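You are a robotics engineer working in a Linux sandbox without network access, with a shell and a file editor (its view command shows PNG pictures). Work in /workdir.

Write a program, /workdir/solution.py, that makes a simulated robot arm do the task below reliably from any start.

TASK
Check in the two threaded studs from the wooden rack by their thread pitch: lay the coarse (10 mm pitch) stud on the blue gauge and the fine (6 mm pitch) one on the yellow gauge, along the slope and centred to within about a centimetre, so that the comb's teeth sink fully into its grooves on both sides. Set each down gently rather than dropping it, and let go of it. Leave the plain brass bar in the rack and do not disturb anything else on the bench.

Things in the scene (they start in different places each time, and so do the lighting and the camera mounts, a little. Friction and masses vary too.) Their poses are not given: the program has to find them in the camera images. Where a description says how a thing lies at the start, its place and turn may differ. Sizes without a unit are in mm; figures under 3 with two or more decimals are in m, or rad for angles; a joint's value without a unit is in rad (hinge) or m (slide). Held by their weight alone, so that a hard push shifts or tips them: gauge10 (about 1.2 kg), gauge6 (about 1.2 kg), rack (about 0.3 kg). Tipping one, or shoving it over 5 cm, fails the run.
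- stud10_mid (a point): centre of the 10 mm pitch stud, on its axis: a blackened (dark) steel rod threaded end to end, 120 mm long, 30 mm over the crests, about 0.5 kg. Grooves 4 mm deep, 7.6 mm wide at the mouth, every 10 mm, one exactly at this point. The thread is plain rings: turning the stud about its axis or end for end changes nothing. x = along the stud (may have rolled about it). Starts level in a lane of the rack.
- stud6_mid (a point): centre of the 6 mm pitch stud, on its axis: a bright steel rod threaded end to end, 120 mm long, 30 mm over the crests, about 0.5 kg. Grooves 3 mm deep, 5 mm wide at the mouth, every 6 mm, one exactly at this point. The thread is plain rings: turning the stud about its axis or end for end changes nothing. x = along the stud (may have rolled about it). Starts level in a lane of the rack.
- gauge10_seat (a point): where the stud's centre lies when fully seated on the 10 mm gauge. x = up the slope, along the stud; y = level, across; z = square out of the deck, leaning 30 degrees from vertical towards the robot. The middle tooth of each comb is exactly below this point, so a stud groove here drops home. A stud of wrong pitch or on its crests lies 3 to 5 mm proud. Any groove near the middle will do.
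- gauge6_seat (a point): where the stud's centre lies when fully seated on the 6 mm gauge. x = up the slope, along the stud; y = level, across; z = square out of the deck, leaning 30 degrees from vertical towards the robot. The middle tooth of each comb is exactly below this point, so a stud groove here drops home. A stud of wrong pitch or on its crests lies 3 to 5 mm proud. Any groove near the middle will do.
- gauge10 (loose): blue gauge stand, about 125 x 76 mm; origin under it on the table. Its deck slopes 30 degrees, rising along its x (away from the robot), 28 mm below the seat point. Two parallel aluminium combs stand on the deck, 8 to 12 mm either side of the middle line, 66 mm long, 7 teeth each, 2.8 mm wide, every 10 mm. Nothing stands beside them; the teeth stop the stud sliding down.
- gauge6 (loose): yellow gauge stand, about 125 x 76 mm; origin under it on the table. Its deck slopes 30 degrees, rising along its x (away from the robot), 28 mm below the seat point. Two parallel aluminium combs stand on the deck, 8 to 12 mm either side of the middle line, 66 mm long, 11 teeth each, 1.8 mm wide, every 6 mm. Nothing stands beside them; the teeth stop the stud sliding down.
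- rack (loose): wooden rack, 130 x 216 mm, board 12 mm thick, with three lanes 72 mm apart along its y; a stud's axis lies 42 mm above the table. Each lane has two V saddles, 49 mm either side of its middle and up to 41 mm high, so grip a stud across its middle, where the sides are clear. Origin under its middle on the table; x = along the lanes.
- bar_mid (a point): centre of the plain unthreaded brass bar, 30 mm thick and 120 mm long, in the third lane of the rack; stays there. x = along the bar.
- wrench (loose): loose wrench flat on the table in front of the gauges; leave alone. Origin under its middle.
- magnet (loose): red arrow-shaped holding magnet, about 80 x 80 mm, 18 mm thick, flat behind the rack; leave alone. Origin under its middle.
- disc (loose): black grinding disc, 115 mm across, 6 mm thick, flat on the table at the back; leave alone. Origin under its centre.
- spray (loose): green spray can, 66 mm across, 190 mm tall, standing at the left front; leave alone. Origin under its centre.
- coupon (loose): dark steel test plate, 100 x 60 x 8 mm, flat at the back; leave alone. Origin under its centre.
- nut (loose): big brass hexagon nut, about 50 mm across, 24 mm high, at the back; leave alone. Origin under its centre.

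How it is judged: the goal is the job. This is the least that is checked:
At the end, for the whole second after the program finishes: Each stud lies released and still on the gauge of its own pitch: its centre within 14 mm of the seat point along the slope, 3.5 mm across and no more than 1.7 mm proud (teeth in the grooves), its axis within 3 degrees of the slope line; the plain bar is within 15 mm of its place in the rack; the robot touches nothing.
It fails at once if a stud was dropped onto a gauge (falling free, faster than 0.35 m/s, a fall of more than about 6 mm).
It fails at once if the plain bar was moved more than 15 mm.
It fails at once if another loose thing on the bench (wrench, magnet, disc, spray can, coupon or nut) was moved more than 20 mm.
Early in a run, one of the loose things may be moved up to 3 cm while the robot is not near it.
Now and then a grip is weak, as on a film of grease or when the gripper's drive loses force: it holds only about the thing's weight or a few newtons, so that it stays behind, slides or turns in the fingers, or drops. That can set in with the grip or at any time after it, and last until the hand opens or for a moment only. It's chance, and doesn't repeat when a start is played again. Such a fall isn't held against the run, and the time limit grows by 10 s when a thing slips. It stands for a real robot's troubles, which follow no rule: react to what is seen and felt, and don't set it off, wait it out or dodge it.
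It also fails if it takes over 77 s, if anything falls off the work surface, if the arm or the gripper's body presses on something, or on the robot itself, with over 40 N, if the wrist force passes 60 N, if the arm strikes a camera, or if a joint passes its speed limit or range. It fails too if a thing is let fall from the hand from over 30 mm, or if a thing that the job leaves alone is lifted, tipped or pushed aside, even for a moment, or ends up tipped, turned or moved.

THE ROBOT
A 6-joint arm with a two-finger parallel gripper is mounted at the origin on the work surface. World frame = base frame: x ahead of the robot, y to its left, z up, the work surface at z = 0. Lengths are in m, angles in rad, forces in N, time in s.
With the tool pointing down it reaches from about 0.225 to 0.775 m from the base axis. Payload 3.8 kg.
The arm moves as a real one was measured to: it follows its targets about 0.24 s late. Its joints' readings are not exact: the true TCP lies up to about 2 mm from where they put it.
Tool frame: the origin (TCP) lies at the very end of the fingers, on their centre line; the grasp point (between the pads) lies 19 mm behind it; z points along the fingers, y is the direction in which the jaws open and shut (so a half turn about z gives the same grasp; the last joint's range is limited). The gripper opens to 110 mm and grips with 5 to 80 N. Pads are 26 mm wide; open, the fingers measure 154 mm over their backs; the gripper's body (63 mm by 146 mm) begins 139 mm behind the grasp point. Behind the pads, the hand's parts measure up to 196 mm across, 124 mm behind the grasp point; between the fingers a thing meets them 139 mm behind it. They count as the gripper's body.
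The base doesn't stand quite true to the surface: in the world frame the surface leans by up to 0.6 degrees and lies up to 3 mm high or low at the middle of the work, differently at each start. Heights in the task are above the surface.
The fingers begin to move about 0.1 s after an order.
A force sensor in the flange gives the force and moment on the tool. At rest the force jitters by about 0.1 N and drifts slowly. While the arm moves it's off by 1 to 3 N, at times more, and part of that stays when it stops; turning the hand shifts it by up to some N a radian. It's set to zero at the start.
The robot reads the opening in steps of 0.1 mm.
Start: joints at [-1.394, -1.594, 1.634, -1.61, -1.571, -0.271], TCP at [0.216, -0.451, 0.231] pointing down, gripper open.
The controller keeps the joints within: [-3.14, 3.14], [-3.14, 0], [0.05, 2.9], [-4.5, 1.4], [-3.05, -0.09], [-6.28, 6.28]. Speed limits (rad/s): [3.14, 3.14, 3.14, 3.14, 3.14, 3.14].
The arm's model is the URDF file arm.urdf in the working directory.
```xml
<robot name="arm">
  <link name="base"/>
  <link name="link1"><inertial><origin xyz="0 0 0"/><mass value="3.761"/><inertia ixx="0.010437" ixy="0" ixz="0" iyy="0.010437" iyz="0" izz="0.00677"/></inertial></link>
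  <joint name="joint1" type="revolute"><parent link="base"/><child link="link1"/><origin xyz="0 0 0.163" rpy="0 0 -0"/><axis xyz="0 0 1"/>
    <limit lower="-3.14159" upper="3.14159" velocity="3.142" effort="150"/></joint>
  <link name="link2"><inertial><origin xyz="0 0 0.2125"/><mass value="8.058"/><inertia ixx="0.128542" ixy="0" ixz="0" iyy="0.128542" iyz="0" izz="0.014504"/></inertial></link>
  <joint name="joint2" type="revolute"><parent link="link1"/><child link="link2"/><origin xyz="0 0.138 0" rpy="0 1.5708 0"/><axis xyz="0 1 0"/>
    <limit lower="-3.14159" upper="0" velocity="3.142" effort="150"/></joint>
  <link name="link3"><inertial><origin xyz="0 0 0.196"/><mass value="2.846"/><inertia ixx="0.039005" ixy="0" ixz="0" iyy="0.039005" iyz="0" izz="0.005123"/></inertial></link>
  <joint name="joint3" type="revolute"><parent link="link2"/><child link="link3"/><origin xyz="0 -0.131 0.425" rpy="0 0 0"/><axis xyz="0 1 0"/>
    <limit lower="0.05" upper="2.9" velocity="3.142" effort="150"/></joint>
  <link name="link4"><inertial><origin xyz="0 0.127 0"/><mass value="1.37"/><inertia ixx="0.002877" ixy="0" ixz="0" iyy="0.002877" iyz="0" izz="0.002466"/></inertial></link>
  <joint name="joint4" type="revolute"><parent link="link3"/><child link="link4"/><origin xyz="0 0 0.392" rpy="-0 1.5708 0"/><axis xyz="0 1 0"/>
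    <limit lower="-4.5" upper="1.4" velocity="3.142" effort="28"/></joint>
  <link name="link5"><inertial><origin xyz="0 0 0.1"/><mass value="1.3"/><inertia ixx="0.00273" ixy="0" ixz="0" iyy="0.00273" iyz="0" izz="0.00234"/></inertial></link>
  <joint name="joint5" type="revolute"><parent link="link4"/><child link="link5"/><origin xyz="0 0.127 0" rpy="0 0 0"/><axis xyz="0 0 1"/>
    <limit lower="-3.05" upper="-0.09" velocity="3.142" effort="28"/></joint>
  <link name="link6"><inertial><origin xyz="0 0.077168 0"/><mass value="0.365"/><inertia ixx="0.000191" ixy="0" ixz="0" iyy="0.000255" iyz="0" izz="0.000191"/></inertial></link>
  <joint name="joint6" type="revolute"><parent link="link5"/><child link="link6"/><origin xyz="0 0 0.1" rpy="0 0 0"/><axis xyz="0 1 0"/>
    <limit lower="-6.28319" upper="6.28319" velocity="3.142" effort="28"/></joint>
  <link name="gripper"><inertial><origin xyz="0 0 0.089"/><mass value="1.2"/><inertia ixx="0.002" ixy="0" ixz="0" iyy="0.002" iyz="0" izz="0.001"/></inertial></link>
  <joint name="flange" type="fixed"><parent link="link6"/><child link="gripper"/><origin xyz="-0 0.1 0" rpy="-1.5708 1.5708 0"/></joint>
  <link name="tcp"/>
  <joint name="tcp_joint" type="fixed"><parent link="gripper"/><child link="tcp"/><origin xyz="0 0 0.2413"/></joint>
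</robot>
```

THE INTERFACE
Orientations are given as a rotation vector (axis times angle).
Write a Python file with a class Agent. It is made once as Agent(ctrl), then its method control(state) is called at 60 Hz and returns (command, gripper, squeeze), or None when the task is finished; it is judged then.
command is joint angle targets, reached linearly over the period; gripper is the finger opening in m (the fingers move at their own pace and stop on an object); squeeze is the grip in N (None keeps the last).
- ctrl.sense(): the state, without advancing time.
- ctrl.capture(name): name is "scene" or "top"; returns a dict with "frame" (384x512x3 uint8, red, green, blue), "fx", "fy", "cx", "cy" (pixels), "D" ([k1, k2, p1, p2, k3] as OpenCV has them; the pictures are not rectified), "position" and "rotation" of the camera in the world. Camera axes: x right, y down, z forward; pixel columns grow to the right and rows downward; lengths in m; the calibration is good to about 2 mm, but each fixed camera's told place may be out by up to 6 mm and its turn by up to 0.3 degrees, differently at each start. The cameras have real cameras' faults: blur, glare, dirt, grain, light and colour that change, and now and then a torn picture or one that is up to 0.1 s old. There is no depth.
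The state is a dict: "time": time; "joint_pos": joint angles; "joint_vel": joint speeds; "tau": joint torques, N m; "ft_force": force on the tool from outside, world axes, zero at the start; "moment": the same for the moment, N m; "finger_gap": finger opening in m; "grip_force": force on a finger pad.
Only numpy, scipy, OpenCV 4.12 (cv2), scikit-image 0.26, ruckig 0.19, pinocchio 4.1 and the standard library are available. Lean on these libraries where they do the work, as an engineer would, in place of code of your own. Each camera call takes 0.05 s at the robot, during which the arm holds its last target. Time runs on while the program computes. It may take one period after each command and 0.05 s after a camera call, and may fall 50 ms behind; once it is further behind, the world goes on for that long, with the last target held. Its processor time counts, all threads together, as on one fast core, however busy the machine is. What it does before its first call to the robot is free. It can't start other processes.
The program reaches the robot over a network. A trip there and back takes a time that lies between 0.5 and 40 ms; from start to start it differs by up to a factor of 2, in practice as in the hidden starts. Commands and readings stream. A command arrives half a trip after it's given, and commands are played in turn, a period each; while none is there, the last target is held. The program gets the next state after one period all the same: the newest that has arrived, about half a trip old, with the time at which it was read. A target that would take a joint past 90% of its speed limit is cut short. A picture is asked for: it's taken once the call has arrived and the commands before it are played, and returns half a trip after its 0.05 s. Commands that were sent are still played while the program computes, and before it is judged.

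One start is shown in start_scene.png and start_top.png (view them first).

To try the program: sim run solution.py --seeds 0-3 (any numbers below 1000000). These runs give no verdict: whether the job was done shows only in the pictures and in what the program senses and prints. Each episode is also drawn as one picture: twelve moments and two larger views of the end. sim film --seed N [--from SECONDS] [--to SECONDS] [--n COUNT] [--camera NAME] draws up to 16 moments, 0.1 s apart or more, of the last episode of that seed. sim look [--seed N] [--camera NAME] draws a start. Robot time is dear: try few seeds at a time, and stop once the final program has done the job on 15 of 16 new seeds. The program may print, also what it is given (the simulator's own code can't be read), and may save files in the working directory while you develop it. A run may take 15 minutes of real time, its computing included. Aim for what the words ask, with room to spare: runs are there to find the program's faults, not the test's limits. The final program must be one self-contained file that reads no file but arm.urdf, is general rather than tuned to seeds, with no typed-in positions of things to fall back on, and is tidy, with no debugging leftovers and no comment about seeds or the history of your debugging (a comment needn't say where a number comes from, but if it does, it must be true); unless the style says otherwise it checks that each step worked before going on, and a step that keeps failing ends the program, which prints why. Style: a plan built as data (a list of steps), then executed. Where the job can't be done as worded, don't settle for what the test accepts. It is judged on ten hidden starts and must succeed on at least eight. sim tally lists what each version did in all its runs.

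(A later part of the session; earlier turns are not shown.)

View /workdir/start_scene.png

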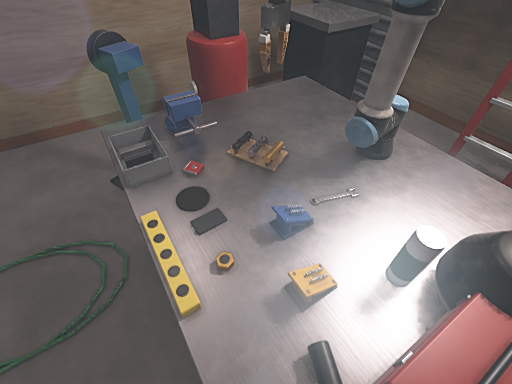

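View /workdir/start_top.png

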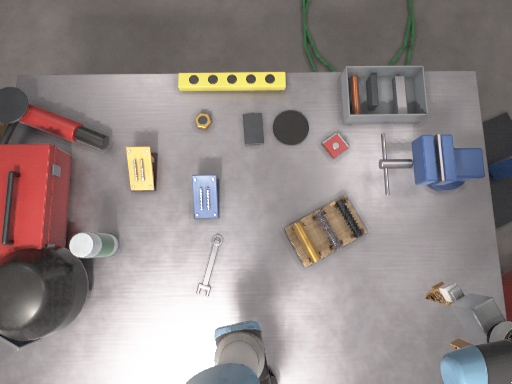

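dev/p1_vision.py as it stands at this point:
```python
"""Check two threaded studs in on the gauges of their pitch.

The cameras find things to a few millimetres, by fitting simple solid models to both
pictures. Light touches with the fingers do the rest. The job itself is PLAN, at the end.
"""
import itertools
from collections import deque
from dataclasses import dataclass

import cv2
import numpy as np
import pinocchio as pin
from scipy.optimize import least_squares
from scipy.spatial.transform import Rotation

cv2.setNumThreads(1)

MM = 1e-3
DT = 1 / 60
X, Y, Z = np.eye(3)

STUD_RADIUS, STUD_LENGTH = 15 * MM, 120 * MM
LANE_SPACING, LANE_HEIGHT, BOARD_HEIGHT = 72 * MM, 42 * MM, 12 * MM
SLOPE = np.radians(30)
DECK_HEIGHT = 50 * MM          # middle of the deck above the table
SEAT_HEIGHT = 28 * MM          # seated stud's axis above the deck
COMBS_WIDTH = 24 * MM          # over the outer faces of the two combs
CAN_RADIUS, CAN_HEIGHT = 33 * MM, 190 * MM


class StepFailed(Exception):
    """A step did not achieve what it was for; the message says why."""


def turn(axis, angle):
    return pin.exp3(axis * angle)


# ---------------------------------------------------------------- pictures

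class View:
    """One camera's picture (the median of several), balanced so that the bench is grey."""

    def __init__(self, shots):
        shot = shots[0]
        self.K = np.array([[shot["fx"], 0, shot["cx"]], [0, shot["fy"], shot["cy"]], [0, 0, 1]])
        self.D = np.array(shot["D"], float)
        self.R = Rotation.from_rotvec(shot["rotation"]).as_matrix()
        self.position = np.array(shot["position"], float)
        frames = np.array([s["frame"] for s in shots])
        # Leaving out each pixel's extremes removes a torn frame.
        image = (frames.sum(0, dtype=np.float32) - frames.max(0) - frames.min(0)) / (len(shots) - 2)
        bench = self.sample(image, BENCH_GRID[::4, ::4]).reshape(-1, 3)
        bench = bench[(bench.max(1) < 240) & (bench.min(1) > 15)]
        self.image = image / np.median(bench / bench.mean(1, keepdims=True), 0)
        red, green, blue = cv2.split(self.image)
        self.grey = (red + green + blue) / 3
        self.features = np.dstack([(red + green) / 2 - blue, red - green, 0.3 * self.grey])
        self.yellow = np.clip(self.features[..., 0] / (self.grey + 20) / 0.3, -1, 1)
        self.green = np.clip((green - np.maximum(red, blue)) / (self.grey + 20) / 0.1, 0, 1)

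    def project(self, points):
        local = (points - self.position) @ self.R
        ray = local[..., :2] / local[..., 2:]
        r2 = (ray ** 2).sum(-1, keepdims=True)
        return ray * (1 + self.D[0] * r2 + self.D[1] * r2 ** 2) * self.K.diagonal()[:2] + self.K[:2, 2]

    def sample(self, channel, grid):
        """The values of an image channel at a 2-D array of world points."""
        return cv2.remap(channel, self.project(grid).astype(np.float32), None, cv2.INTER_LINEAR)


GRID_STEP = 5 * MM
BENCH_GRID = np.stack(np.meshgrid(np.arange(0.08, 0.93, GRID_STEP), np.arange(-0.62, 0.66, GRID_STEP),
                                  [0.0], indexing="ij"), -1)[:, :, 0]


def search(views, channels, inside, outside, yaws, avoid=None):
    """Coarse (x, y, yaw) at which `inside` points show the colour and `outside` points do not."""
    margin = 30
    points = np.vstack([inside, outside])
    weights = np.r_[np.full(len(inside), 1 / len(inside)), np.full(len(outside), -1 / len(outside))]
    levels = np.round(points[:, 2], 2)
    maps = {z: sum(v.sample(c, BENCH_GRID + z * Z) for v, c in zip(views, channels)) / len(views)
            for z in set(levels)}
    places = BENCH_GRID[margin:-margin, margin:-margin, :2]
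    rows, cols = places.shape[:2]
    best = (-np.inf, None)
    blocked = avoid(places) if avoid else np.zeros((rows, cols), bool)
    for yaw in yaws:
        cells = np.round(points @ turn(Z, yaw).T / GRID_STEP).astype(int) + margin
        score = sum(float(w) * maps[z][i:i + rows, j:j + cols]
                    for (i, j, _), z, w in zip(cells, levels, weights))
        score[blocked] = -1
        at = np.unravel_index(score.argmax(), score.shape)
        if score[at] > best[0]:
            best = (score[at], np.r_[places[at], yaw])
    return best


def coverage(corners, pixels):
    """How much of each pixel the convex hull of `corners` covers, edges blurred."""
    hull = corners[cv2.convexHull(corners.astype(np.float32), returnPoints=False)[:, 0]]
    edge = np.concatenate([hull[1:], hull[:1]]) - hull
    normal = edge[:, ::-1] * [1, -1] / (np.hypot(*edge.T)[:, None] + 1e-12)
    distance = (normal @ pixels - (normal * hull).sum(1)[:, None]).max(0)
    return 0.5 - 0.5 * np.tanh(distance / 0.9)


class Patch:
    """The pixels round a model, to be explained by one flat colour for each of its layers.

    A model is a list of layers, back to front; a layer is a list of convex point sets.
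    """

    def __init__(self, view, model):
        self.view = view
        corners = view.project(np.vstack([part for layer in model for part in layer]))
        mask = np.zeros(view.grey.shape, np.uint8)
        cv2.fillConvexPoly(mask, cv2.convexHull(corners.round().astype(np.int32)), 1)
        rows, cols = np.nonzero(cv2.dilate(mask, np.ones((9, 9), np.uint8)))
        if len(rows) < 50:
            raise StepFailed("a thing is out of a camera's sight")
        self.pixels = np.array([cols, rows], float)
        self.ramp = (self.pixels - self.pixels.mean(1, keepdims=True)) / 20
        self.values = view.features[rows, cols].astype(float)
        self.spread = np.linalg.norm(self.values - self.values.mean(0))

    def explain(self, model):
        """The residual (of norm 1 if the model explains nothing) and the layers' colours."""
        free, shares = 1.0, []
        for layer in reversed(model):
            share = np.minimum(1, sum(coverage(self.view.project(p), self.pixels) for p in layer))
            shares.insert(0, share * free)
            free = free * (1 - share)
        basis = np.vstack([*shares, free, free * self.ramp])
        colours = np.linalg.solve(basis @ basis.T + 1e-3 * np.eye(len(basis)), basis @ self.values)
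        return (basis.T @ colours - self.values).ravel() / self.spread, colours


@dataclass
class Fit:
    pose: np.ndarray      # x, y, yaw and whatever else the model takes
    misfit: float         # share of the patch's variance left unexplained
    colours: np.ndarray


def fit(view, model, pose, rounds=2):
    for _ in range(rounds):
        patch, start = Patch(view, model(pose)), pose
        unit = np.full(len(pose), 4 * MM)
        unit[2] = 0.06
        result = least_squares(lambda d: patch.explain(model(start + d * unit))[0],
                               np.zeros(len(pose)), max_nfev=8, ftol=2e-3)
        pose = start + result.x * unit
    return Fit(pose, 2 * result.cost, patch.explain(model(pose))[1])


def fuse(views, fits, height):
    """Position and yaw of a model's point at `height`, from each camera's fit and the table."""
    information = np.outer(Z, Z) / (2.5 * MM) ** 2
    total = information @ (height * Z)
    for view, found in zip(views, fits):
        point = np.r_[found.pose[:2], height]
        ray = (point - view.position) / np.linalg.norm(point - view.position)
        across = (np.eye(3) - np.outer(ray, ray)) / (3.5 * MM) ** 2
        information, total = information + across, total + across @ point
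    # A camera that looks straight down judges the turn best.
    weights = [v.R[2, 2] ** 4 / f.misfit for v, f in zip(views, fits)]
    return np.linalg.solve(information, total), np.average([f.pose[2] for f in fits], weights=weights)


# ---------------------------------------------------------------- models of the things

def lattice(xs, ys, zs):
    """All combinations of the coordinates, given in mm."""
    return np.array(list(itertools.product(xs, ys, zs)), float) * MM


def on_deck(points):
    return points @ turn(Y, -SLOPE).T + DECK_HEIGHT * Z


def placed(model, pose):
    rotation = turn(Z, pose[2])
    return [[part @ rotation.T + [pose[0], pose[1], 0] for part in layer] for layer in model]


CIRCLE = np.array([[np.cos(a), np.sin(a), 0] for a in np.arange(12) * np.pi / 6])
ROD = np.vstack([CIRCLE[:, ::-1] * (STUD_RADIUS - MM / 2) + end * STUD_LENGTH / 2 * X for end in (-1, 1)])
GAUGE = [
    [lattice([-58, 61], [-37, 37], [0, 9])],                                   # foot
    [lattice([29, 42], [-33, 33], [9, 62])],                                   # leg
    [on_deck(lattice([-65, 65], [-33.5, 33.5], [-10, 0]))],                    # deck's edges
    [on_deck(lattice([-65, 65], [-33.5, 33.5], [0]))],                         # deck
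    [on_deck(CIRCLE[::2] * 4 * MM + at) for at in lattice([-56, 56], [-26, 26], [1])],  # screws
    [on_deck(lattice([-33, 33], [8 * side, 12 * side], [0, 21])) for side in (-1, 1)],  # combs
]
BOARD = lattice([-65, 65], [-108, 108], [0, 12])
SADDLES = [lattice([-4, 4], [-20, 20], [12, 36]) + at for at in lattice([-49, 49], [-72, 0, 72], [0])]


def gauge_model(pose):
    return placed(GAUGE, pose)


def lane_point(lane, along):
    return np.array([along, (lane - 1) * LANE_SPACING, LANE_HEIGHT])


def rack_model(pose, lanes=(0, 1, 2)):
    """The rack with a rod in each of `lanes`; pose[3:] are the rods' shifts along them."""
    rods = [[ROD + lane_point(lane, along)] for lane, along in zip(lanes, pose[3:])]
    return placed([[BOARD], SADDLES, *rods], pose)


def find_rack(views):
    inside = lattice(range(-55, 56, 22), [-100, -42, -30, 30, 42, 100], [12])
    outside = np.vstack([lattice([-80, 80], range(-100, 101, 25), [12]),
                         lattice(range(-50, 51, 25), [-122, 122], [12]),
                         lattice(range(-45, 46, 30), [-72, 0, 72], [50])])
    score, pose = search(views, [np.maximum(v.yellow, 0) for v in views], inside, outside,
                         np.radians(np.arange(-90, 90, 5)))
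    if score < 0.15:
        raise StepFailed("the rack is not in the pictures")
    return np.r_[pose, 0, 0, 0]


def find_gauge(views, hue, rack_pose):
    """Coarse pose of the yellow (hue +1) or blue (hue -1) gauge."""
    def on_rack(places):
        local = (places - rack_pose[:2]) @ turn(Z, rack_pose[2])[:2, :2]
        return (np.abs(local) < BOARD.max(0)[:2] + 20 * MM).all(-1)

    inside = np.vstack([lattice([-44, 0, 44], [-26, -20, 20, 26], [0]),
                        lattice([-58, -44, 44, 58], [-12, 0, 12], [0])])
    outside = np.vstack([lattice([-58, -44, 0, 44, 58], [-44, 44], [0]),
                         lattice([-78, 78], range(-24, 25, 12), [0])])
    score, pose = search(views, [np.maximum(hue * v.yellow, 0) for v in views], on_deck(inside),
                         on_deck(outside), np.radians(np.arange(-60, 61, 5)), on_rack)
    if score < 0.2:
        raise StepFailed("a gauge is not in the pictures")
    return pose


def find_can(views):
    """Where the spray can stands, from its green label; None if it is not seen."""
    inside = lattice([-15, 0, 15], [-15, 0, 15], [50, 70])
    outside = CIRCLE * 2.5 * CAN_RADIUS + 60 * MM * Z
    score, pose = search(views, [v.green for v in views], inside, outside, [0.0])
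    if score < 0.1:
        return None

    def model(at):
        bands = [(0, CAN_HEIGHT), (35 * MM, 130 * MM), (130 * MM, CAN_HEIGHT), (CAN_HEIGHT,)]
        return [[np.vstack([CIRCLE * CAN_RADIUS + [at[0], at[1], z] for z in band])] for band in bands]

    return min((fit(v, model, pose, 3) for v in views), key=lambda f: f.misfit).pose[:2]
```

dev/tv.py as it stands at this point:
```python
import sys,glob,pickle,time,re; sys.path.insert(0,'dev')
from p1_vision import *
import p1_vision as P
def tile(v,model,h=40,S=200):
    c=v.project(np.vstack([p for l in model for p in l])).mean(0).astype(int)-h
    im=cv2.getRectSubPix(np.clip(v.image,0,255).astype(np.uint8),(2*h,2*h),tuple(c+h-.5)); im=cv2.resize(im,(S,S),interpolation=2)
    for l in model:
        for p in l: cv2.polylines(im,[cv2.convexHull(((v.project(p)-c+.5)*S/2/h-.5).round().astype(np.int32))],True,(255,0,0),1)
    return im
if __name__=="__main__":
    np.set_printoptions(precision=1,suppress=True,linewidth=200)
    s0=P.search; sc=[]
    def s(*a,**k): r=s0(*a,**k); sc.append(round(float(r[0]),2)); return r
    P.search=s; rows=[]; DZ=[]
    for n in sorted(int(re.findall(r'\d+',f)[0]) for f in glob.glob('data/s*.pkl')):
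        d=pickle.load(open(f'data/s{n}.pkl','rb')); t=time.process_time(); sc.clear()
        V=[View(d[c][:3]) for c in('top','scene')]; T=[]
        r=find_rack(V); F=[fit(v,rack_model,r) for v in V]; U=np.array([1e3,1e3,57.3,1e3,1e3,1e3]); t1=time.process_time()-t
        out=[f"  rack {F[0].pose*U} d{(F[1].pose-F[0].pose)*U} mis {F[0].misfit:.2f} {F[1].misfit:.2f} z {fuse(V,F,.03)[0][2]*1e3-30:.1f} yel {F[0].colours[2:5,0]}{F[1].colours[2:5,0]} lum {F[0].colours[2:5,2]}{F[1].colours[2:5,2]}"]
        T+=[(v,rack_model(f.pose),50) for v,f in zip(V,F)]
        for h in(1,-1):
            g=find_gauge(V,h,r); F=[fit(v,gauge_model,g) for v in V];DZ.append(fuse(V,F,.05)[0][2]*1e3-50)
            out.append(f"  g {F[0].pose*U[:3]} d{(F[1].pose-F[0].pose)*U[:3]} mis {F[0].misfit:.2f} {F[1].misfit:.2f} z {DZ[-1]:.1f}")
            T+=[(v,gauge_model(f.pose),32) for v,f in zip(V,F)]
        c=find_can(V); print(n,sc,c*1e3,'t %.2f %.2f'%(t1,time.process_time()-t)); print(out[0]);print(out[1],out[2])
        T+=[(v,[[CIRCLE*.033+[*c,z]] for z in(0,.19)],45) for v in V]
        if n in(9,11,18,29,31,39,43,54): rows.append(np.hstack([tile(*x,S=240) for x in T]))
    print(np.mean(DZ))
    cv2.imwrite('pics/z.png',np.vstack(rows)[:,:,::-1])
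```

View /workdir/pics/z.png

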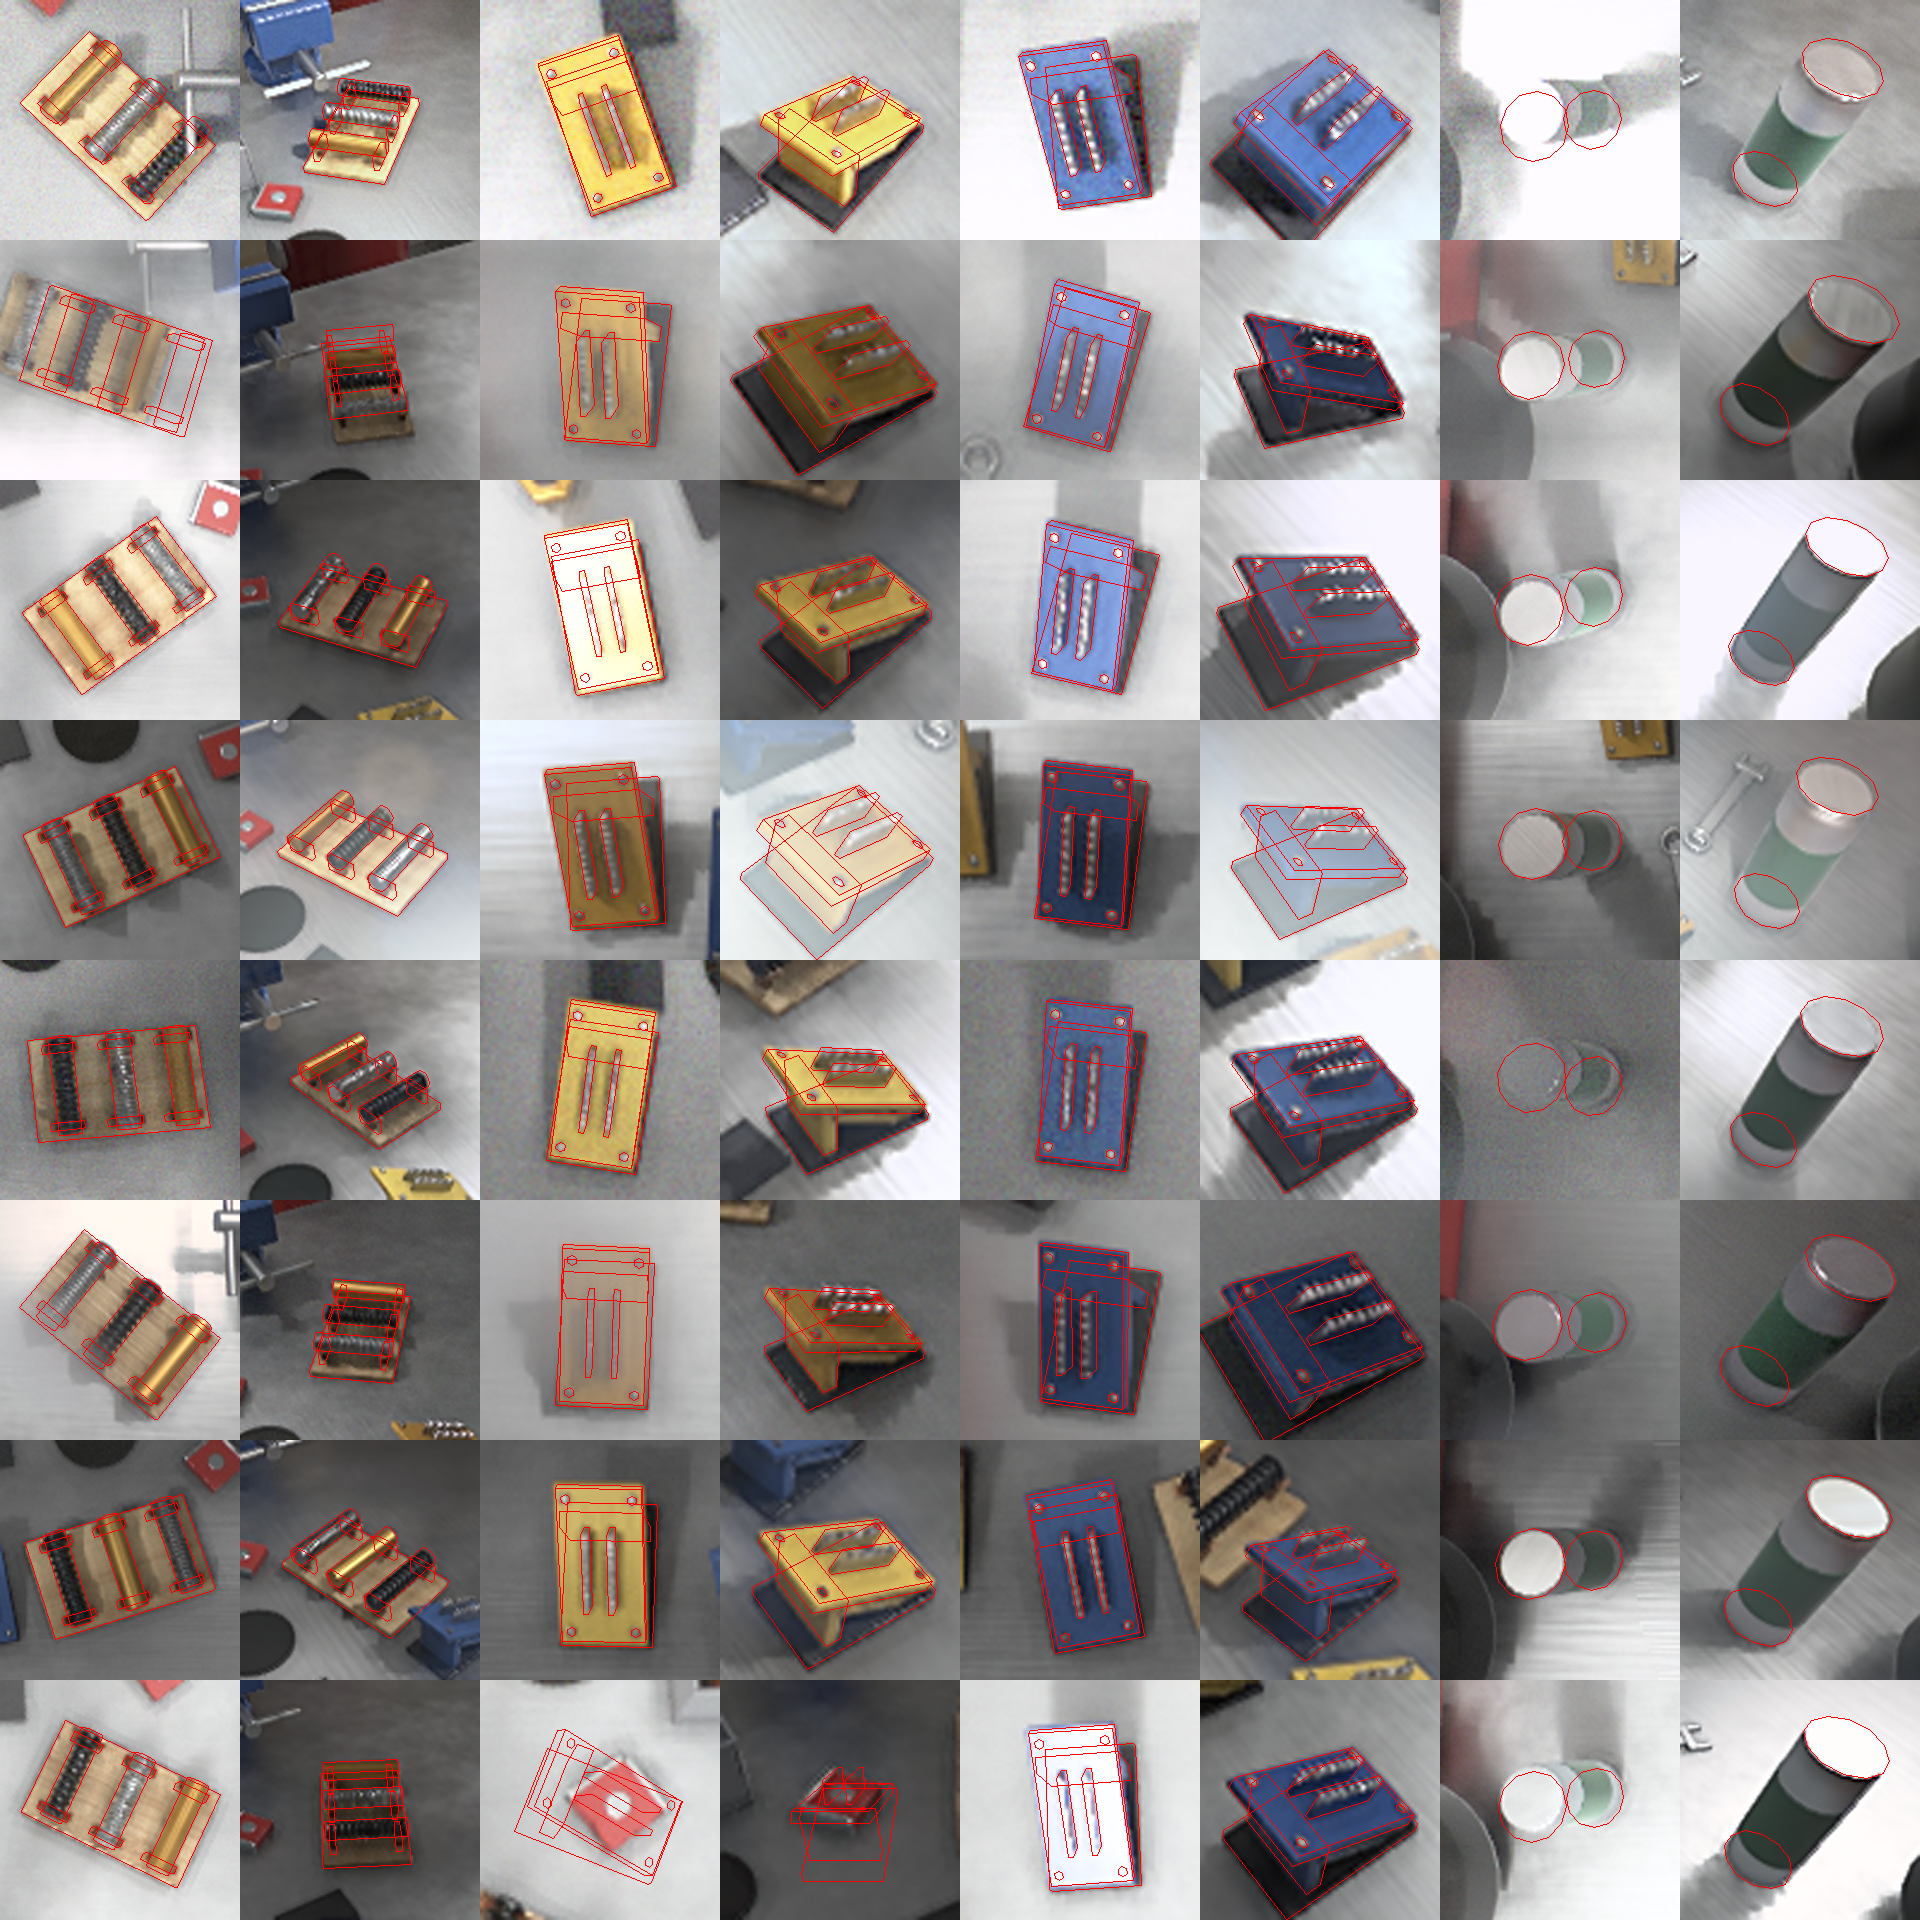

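```bash
cd /workdir; python3 - <<'E'
s=open('dev/p1_vision.py').read()
s=s.replace('''        self.yellow = np.clip(self.features[..., 0] / (self.grey + 20) / 0.3, -1, 1)
        self.green = np.clip((green - np.maximum(red, blue)) / (self.grey + 20) / 0.1, 0, 1)
''','''        level = self.grey + 20
        self.tint = {"yellow": np.clip((np.minimum(red, green) - blue) / (0.2 * level), 0, 1),
                     "blue": np.clip((blue - (red + green) / 2) / (0.3 * level), 0, 1),
                     "green": np.clip((green - np.maximum(red, blue)) / (0.1 * level), 0, 1)}
''')
a=s.index('def search('); b=s.index('def coverage')
s=s[:a]+'''def search(views, channels, inside, outside, yaws, count=3):
    """The likeliest poses (x, y, yaw) at which `inside` points show in the channel and `outside` don't."""
    margin = 30
    points = np.vstack([inside, outside])
    weights = np.r_[np.full(len(inside), 1 / len(inside)), np.full(len(outside), -1 / len(outside))]
    levels = np.round(points[:, 2], 2)
    maps = {z: sum(v.sample(c, BENCH_GRID + z * Z) for v, c in zip(views, channels)) / len(views)
            for z in set(levels)}
    places = BENCH_GRID[margin:-margin, margin:-margin, :2]
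    rows, cols = places.shape[:2]
    scores = []
    for yaw in yaws:
        cells = np.round(points @ turn(Z, yaw).T / GRID_STEP).astype(int) + margin
        scores.append(sum(float(w) * maps[z][i:i + rows, j:j + cols]
                          for (i, j, _), z, w in zip(cells, levels, weights)))
    score, which = np.max(scores, 0), np.argmax(scores, 0)
    enough, poses = max(0.1, 0.55 * score.max()), []
    while len(poses) < count and score.max() > enough:
        at = np.unravel_index(score.argmax(), score.shape)
        poses.append(np.r_[places[at], yaws[which[at]]])
        score[np.linalg.norm(places - places[at], axis=-1) < 40 * MM] = 0
    return poses


'''+s[b:]
s=s.replace('''def fuse(''','''def best_fits(views, model, candidates, name):
    """Each camera's fit of the candidate pose that explains the pictures best."""
    tried = [[fit(v, model, pose, 1) for v in views] for pose in candidates]
    best = min(tried, key=lambda fits: np.prod([f.misfit for f in fits]), default=[])
    fits = [fit(v, model, f.pose, 1) for v, f in zip(views, best)]
    if not fits or min(f.misfit for f in fits) > 0.5:
        raise StepFailed(f"the {name} is not in the pictures")
    return fits


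def fuse(''')
s=s[:s.index('def find_rack')]+'''def find_rack(views):
    inside = lattice(range(-55, 56, 22), [-100, -42, -30, 30, 42, 100], [12])
    outside = np.vstack([lattice([-80, 80], range(-100, 101, 25), [12]),
                         lattice(range(-50, 51, 25), [-122, 122], [12]),
                         lattice([-25, 25], [-72, 0, 72], [50])])
    poses = search(views, [v.tint["yellow"] for v in views], inside, outside, np.radians(range(-90, 90, 5)))
    return best_fits(views, rack_model, [np.r_[pose, 0, 0, 0] for pose in poses], "rack")


def find_gauge(views, colour):
    inside = np.vstack([lattice([-44, 0, 44], [-26, -20, 20, 26], [0]),
                        lattice([-58, -44, 44, 58], [-12, 0, 12], [0])])
    outside = np.vstack([lattice([-58, -44, 0, 44, 58], [-46, 46], [0]),
                         lattice([-80, 80], range(-24, 25, 12), [0])])
    poses = search(views, [v.tint[colour] for v in views], on_deck(inside), on_deck(outside),
                   np.radians(range(-60, 61, 5)), count=5)
    return best_fits(views, gauge_model, poses, f"{colour} gauge")


def can_model(pose):
    bands = [(0, CAN_HEIGHT), (35 * MM, 130 * MM), (130 * MM, CAN_HEIGHT), (CAN_HEIGHT,)]
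    return [[np.vstack([CIRCLE * CAN_RADIUS + [pose[0], pose[1], z] for z in band])] for band in bands]


def find_can(views):
    label = lattice([-15, 0, 15], [-15, 0, 15], [50, 70])
    around = CIRCLE * 2.5 * CAN_RADIUS + 60 * MM * Z
    poses = search(views, [v.tint["green"] for v in views], label, around, [0.0])
    return min(best_fits(views, can_model, poses, "spray can"), key=lambda f: f.misfit).pose[:2]
'''
open('dev/p1_vision.py','w').write(s)
s=open('dev/tv.py').read()
s=s.replace("sc.append(round(float(r[0]),2))","sc.append(len(r))").replace("r=find_rack(V); F=[fit(v,rack_model,r) for v in V]","F=find_rack(V)").replace("for h in(1,-1)","for h in('yellow','blue')").replace("g=find_gauge(V,h,r); F=[fit(v,gauge_model,g) for v in V]","F=find_gauge(V,h)")
open('dev/tv.py','w').write(s)
E
export OMP_NUM_THREADS=1 OPENBLAS_NUM_THREADS=1; python3 dev/tv.py > /tmp/o; grep -E '^[0-9]+ ' /tmp/o; grep -A2 -E '^(11|53|54|39) ' /tmp/o
cat > dev/e1.py <<'E'

import pickle
class Agent:
    def __init__(s,c):
        s.c=c; s.m=pin.buildModelFromUrdf("arm.urdf"); s.d=s.m.createData(); s.f=s.m.getFrameId("tcp")
        s.st=c.sense(); s.q=np.array(s.st['joint_pos']); s.p,s.R=s.fk(s.q); s.g=.05; s.sq=10; s.gen=s.run(); s.log=[]; s.tag=''
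    def fk(s,q):
        pin.framesForwardKinematics(s.m,s.d,q); T=s.d.oMf[s.f]; return T.translation.copy(),T.rotation.copy()
    def control(s,st):
        s.st=st
        try: next(s.gen)
        except StopIteration:
            pickle.dump(s.log,open('/workdir/data/e1.log','wb')); return None
        for _ in range(2):
            p,R=s.fk(s.q); J=pin.computeFrameJacobian(s.m,s.d,s.q,s.f,pin.LOCAL_WORLD_ALIGNED)
            s.q=s.q+np.linalg.solve(J,np.r_[s.p-p,pin.log3(s.R@R.T)])
        s.log.append(dict(st,tag=s.tag,cmd=s.p.copy(),R=s.R.copy(),p=s.fk(st['joint_pos'])[0],g=s.g,q=s.q))
        return s.q,s.g,s.sq
    def go(s,p,R,T):
        p0,R0=s.p,s.R; w=pin.log3(R@R0.T)
        for u in np.linspace(0,1,int(T*60)):
            k=u**3*(10-15*u+6*u*u); s.p=p0+k*(p-p0); s.R=pin.exp3(k*w)@R0; yield
    def wait(s,T):
        for _ in range(int(T*60)): yield
    def touch(s,d,v,th,mx):
        f0=s.st['ft_force'].copy()
        for i in range(int(mx/v*60)):
            s.p=s.p+d*v*DT; yield
            if np.linalg.norm(s.st['ft_force']-f0)>th: break
    def close(s,to):
        f0=s.st['ft_force'].copy()
        while s.g>to and np.linalg.norm(s.st['ft_force']-f0)<1:
            s.g-=.015*DT; yield
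    def run(s):
        V=[View([s.c.capture(n) for _ in range(3)]) for n in('top','scene')]
        F=find_rack(V); rp,ry=fuse(V,F,.03); gp,gy=fuse(V,find_gauge(V,'blue'),.05); lane=int(F[0].colours[2:5,2].argmin())
        print(s.R,rp,gp,ry,gy)
        flip=np.diag([1.,-1,-1])
        if s.R[0,0]<0: flip=np.diag([-1.,1,-1])
        G=turn(Z,gy)@turn(Y,-SLOPE); n=G[:,2]
        s.tag='go'; yield from s.go(gp+.12*n,G@flip,2.2); yield from s.go(gp+.010*n,s.R,1); yield from s.wait(.6)
        s.tag='deck'; yield from s.touch(-n,.008,4,.025); deck=s.fk(s.st['joint_pos'])[0]; print('deck',G.T@(deck-gp))
        yield from s.go(deck+.005*n,s.R,.3); yield from s.wait(.6)
        s.tag='comb'; f0=s.st['ft_force'].copy(); yield from s.close(.02)
        e=np.sign((s.st['ft_force']-f0)@G[:,1])*(s.st['finger_gap']-.024)/2; print('e',e)
        s.g+=.004; yield from s.go(s.p+e*G[:,1],s.R,.4); yield from s.wait(.5); deck=deck+e*G[:,1]
        s.tag='comb2'; yield from s.close(.021); print(s.st['finger_gap']); s.g=.05; yield from s.wait(.3)
        s.tag='go2'; yield from s.go(gp+.1*n,s.R,.8)
        K=turn(Z,ry); c=rp-.03*Z+K@lane_point(lane,F[0].pose[3+lane])
        yield from s.go(c+.07*Z,K@flip,1.6); yield from s.go(c-.022*Z,s.R,1); yield from s.wait(.5)
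        s.tag='board'; yield from s.touch(-Z,.008,4,.02); b=s.fk(s.st['joint_pos'])[0]; print('board',b)
        yield from s.go(b+.015*Z,s.R,.4); yield from s.wait(.6)
        s.tag='stud'; f0=s.st['ft_force'].copy(); yield from s.close(.028)
        e=np.sign((s.st['ft_force']-f0)@K[:,1])*(s.st['finger_gap']-.030)/2; print('e',e)
        yield from s.go(s.p+e*K[:,1],s.R,.3); yield from s.wait(.3); s.g=0; s.sq=60; yield from s.wait(.8)
        s.tag='lift'; yield from s.go(s.p+.1*Z,s.R,1); yield from s.wait(.6)
        s.tag='carry'; yield from s.go(deck+.06*n,G@flip,2); yield from s.go(deck+.022*n,s.R,.8)
        for k in range(5):
            yield from s.go(deck+.021*n+G[:,0]*(.004-.002*k),s.R,.3); yield from s.wait(.5)
            s.tag=f'peck{k}'; yield from s.touch(-n,.004,3,.012); print(k,G.T@(s.fk(s.st['joint_pos'])[0]-deck)); yield from s.wait(.4)
            yield from s.go(deck+.021*n+G[:,0]*(.004-.002*k),s.R,.4)
E
cat dev/p1_vision.py dev/e1.py > dev/x.py; sim run dev/x.py --seeds 2; ls pics
```

```text
0 [3, 2, 1, 2] [382.8 410. ] t 0.44 0.85
1 [3, 3, 1, 1] [361.3 404.9] t 0.37 0.78
2 [3, 2, 1, 2] [377.8 396.9] t 0.39 0.76
3 [3, 2, 1, 1] [357.2 400.1] t 0.35 0.67
4 [3, 3, 1, 2] [361.7 378.1] t 0.40 0.83
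5 [3, 2, 1, 3] [335.5 364.5] t 0.37 0.73
6 [3, 3, 1, 3] [365.1 368.5] t 0.39 0.81
7 [3, 3, 1, 2] [392.4 397.2] t 0.41 0.82
9 [3, 5, 1, 2] [372.4 339.2] t 0.40 0.95
11 [3, 2, 1, 2] [368. 406.] t 0.40 0.78
13 [3, 2, 1, 2] [360.6 371.4] t 0.39 0.84
16 [3, 3, 1, 2] [409.1 387.2] t 0.41 0.87
18 [2, 5, 1, 1] [345.9 384.5] t 0.27 0.77
29 [3, 5, 1, 2] [405.8 346.4] t 0.35 0.86
31 [3, 2, 1, 1] [386.8 349.1] t 0.37 0.72
32 [3, 5, 3, 2] [388.4 404.2] t 0.41 1.05
39 [3, 4, 1, 2] [372.  390.4] t 0.40 0.89
43 [3, 4, 1, 2] [364.6 374.5] t 0.38 0.83
46 [3, 3, 1, 2] [339.7 383.9] t 0.38 0.82
48 [3, 2, 2, 3] [379.4 386.6] t 0.37 0.82
53 [3, 2, 1, 2] [378.9 375.8] t 0.31 0.73
54 [3, 5, 3, 1] [375.8 369.5] t 0.41 1.02
11 [3, 2, 1, 2] [368. 406.] t 0.40 0.78
  rack [ 493.1 -333.2  -20.9    0.4    2.    -0.4] d[ 6.  -3.2  0.2 -1.4 -2.2 -0.9] mis 0.16 0.13 z -0.2 yel [38.7 -2.5  0.3][44.8  2.7  3. ] lum [39.2 31.8 45.4][19.9 10.8 22.3]
  g [513.  344.4  -4.3] d[ 5.3 -1.2 -0. ] mis 0.12 0.10 z -0.5   g [486.6 142.5 -16. ] d[ 6.9  0.6 -1.3] mis 0.14 0.14 z -0.8
--
39 [3, 4, 1, 2] [372.  390.4] t 0.40 0.89
  rack [ 505.1 -281.3  -39.3   -1.3   -5.1   -5.9] d[0.2 3.1 0.  2.6 7.3 6.4] mis 0.19 0.22 z -0.3 yel [69.6  2.3 -0.1][62.8  2.   0.7] lum [38.1 20.1 36. ][29.4 10.5 23.2]
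  g [548.8  23.5  -1.7] d[-0.2 -0.  -0.6] mis 0.16 0.18 z 0.0   g [590.3 395.5  -6.5] d[-3.  -1.3 -0.3] mis 0.10 0.18 z 0.5
--
53 [3, 2, 1, 2] [378.9 375.8] t 0.31 0.73
  rack [ 540.  -319.5    1.6   -1.2   -0.4   -0. ] d[-0.5  3.  -2.2  3.   5.5 -1.3] mis 0.34 0.31 z -0.3 yel [45.5  9.2  9.1][42.4 -0.1  1.5] lum [44.2 33.2 20.3][35.  30.2 15.2]
  g [579.2 168.7  13.3] d[1.  6.8 0. ] mis 0.07 0.13 z -0.9   g [514.9 313.4  14.9] d[ 0.4  7.6 -0.1] mis 0.10 0.21 z -0.8
54 [3, 5, 3, 1] [375.8 369.5] t 0.41 1.02
  rack [ 533.1 -193.   -27.4    0.1   -0.     0.1] d[-7.2 -3.7 -0.1 -0.8 -0.9 -2.3] mis 0.08 0.12 z 1.1 yel [78.2  5.7  6.1][42.2  3.1  1.8] lum [39.3 41.5 20.8][17.1 19.5  9.3]
  g [664.1  68.9  -4.5] d[-8.5 -6.  -0.4] mis 0.41 0.08 z 1.6   g [643.4 233.9   2.8] d[-6.9 -3.4 -0.3] mis 0.32 0.09 z 1.2
seed 2: ran (39.16 s, 0.42 s of it while the program computed)
  peaks (forces smoothed over 0.04 s; joint_speed as a share of its limit): {'wrist_N': 10.97, 'joint_speed': 0.43}
  printed:
    [[-4.32980483e-01  9.01403296e-01 -9.50072679e-07]
     [ 9.01403296e-01  4.32980483e-01  4.56158703e-06]
     [ 4.52319251e-06  1.11867951e-06 -1.00000000e+00]] [ 0.60917228 -0.24033293  0.02985699] [0.51940479 0.04177331 0.05030587] -0.27153597307745103 -0.25090210061639906
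    deck [7.00252595e-05 2.35672528e-05 1.82299536e-03]
    e -0.00285
    0.02442
    board [ 0.61115457 -0.24090453  0.01040718]
    e -0.0027100000000000006
    0 [0.00348395 0.000142   0.0163034 ]
    1 [1.48916476e-03 6.26095262e-05 1.66929089e-02]
    2 [-5.73936324e-04  6.79849864e-05  1.73311626e-02]
    3 [-2.53188133e-03  7.68443053e-05  1.56941446e-02]
    4 [-4.53821861e-03  5.12997560e-05  1.65505974e-02]
seed 2 drawn, picture: /workdir/pics/film_23_2.png
1 run
all_scene.png
all_top.png
film_23_2.png
z.png
```

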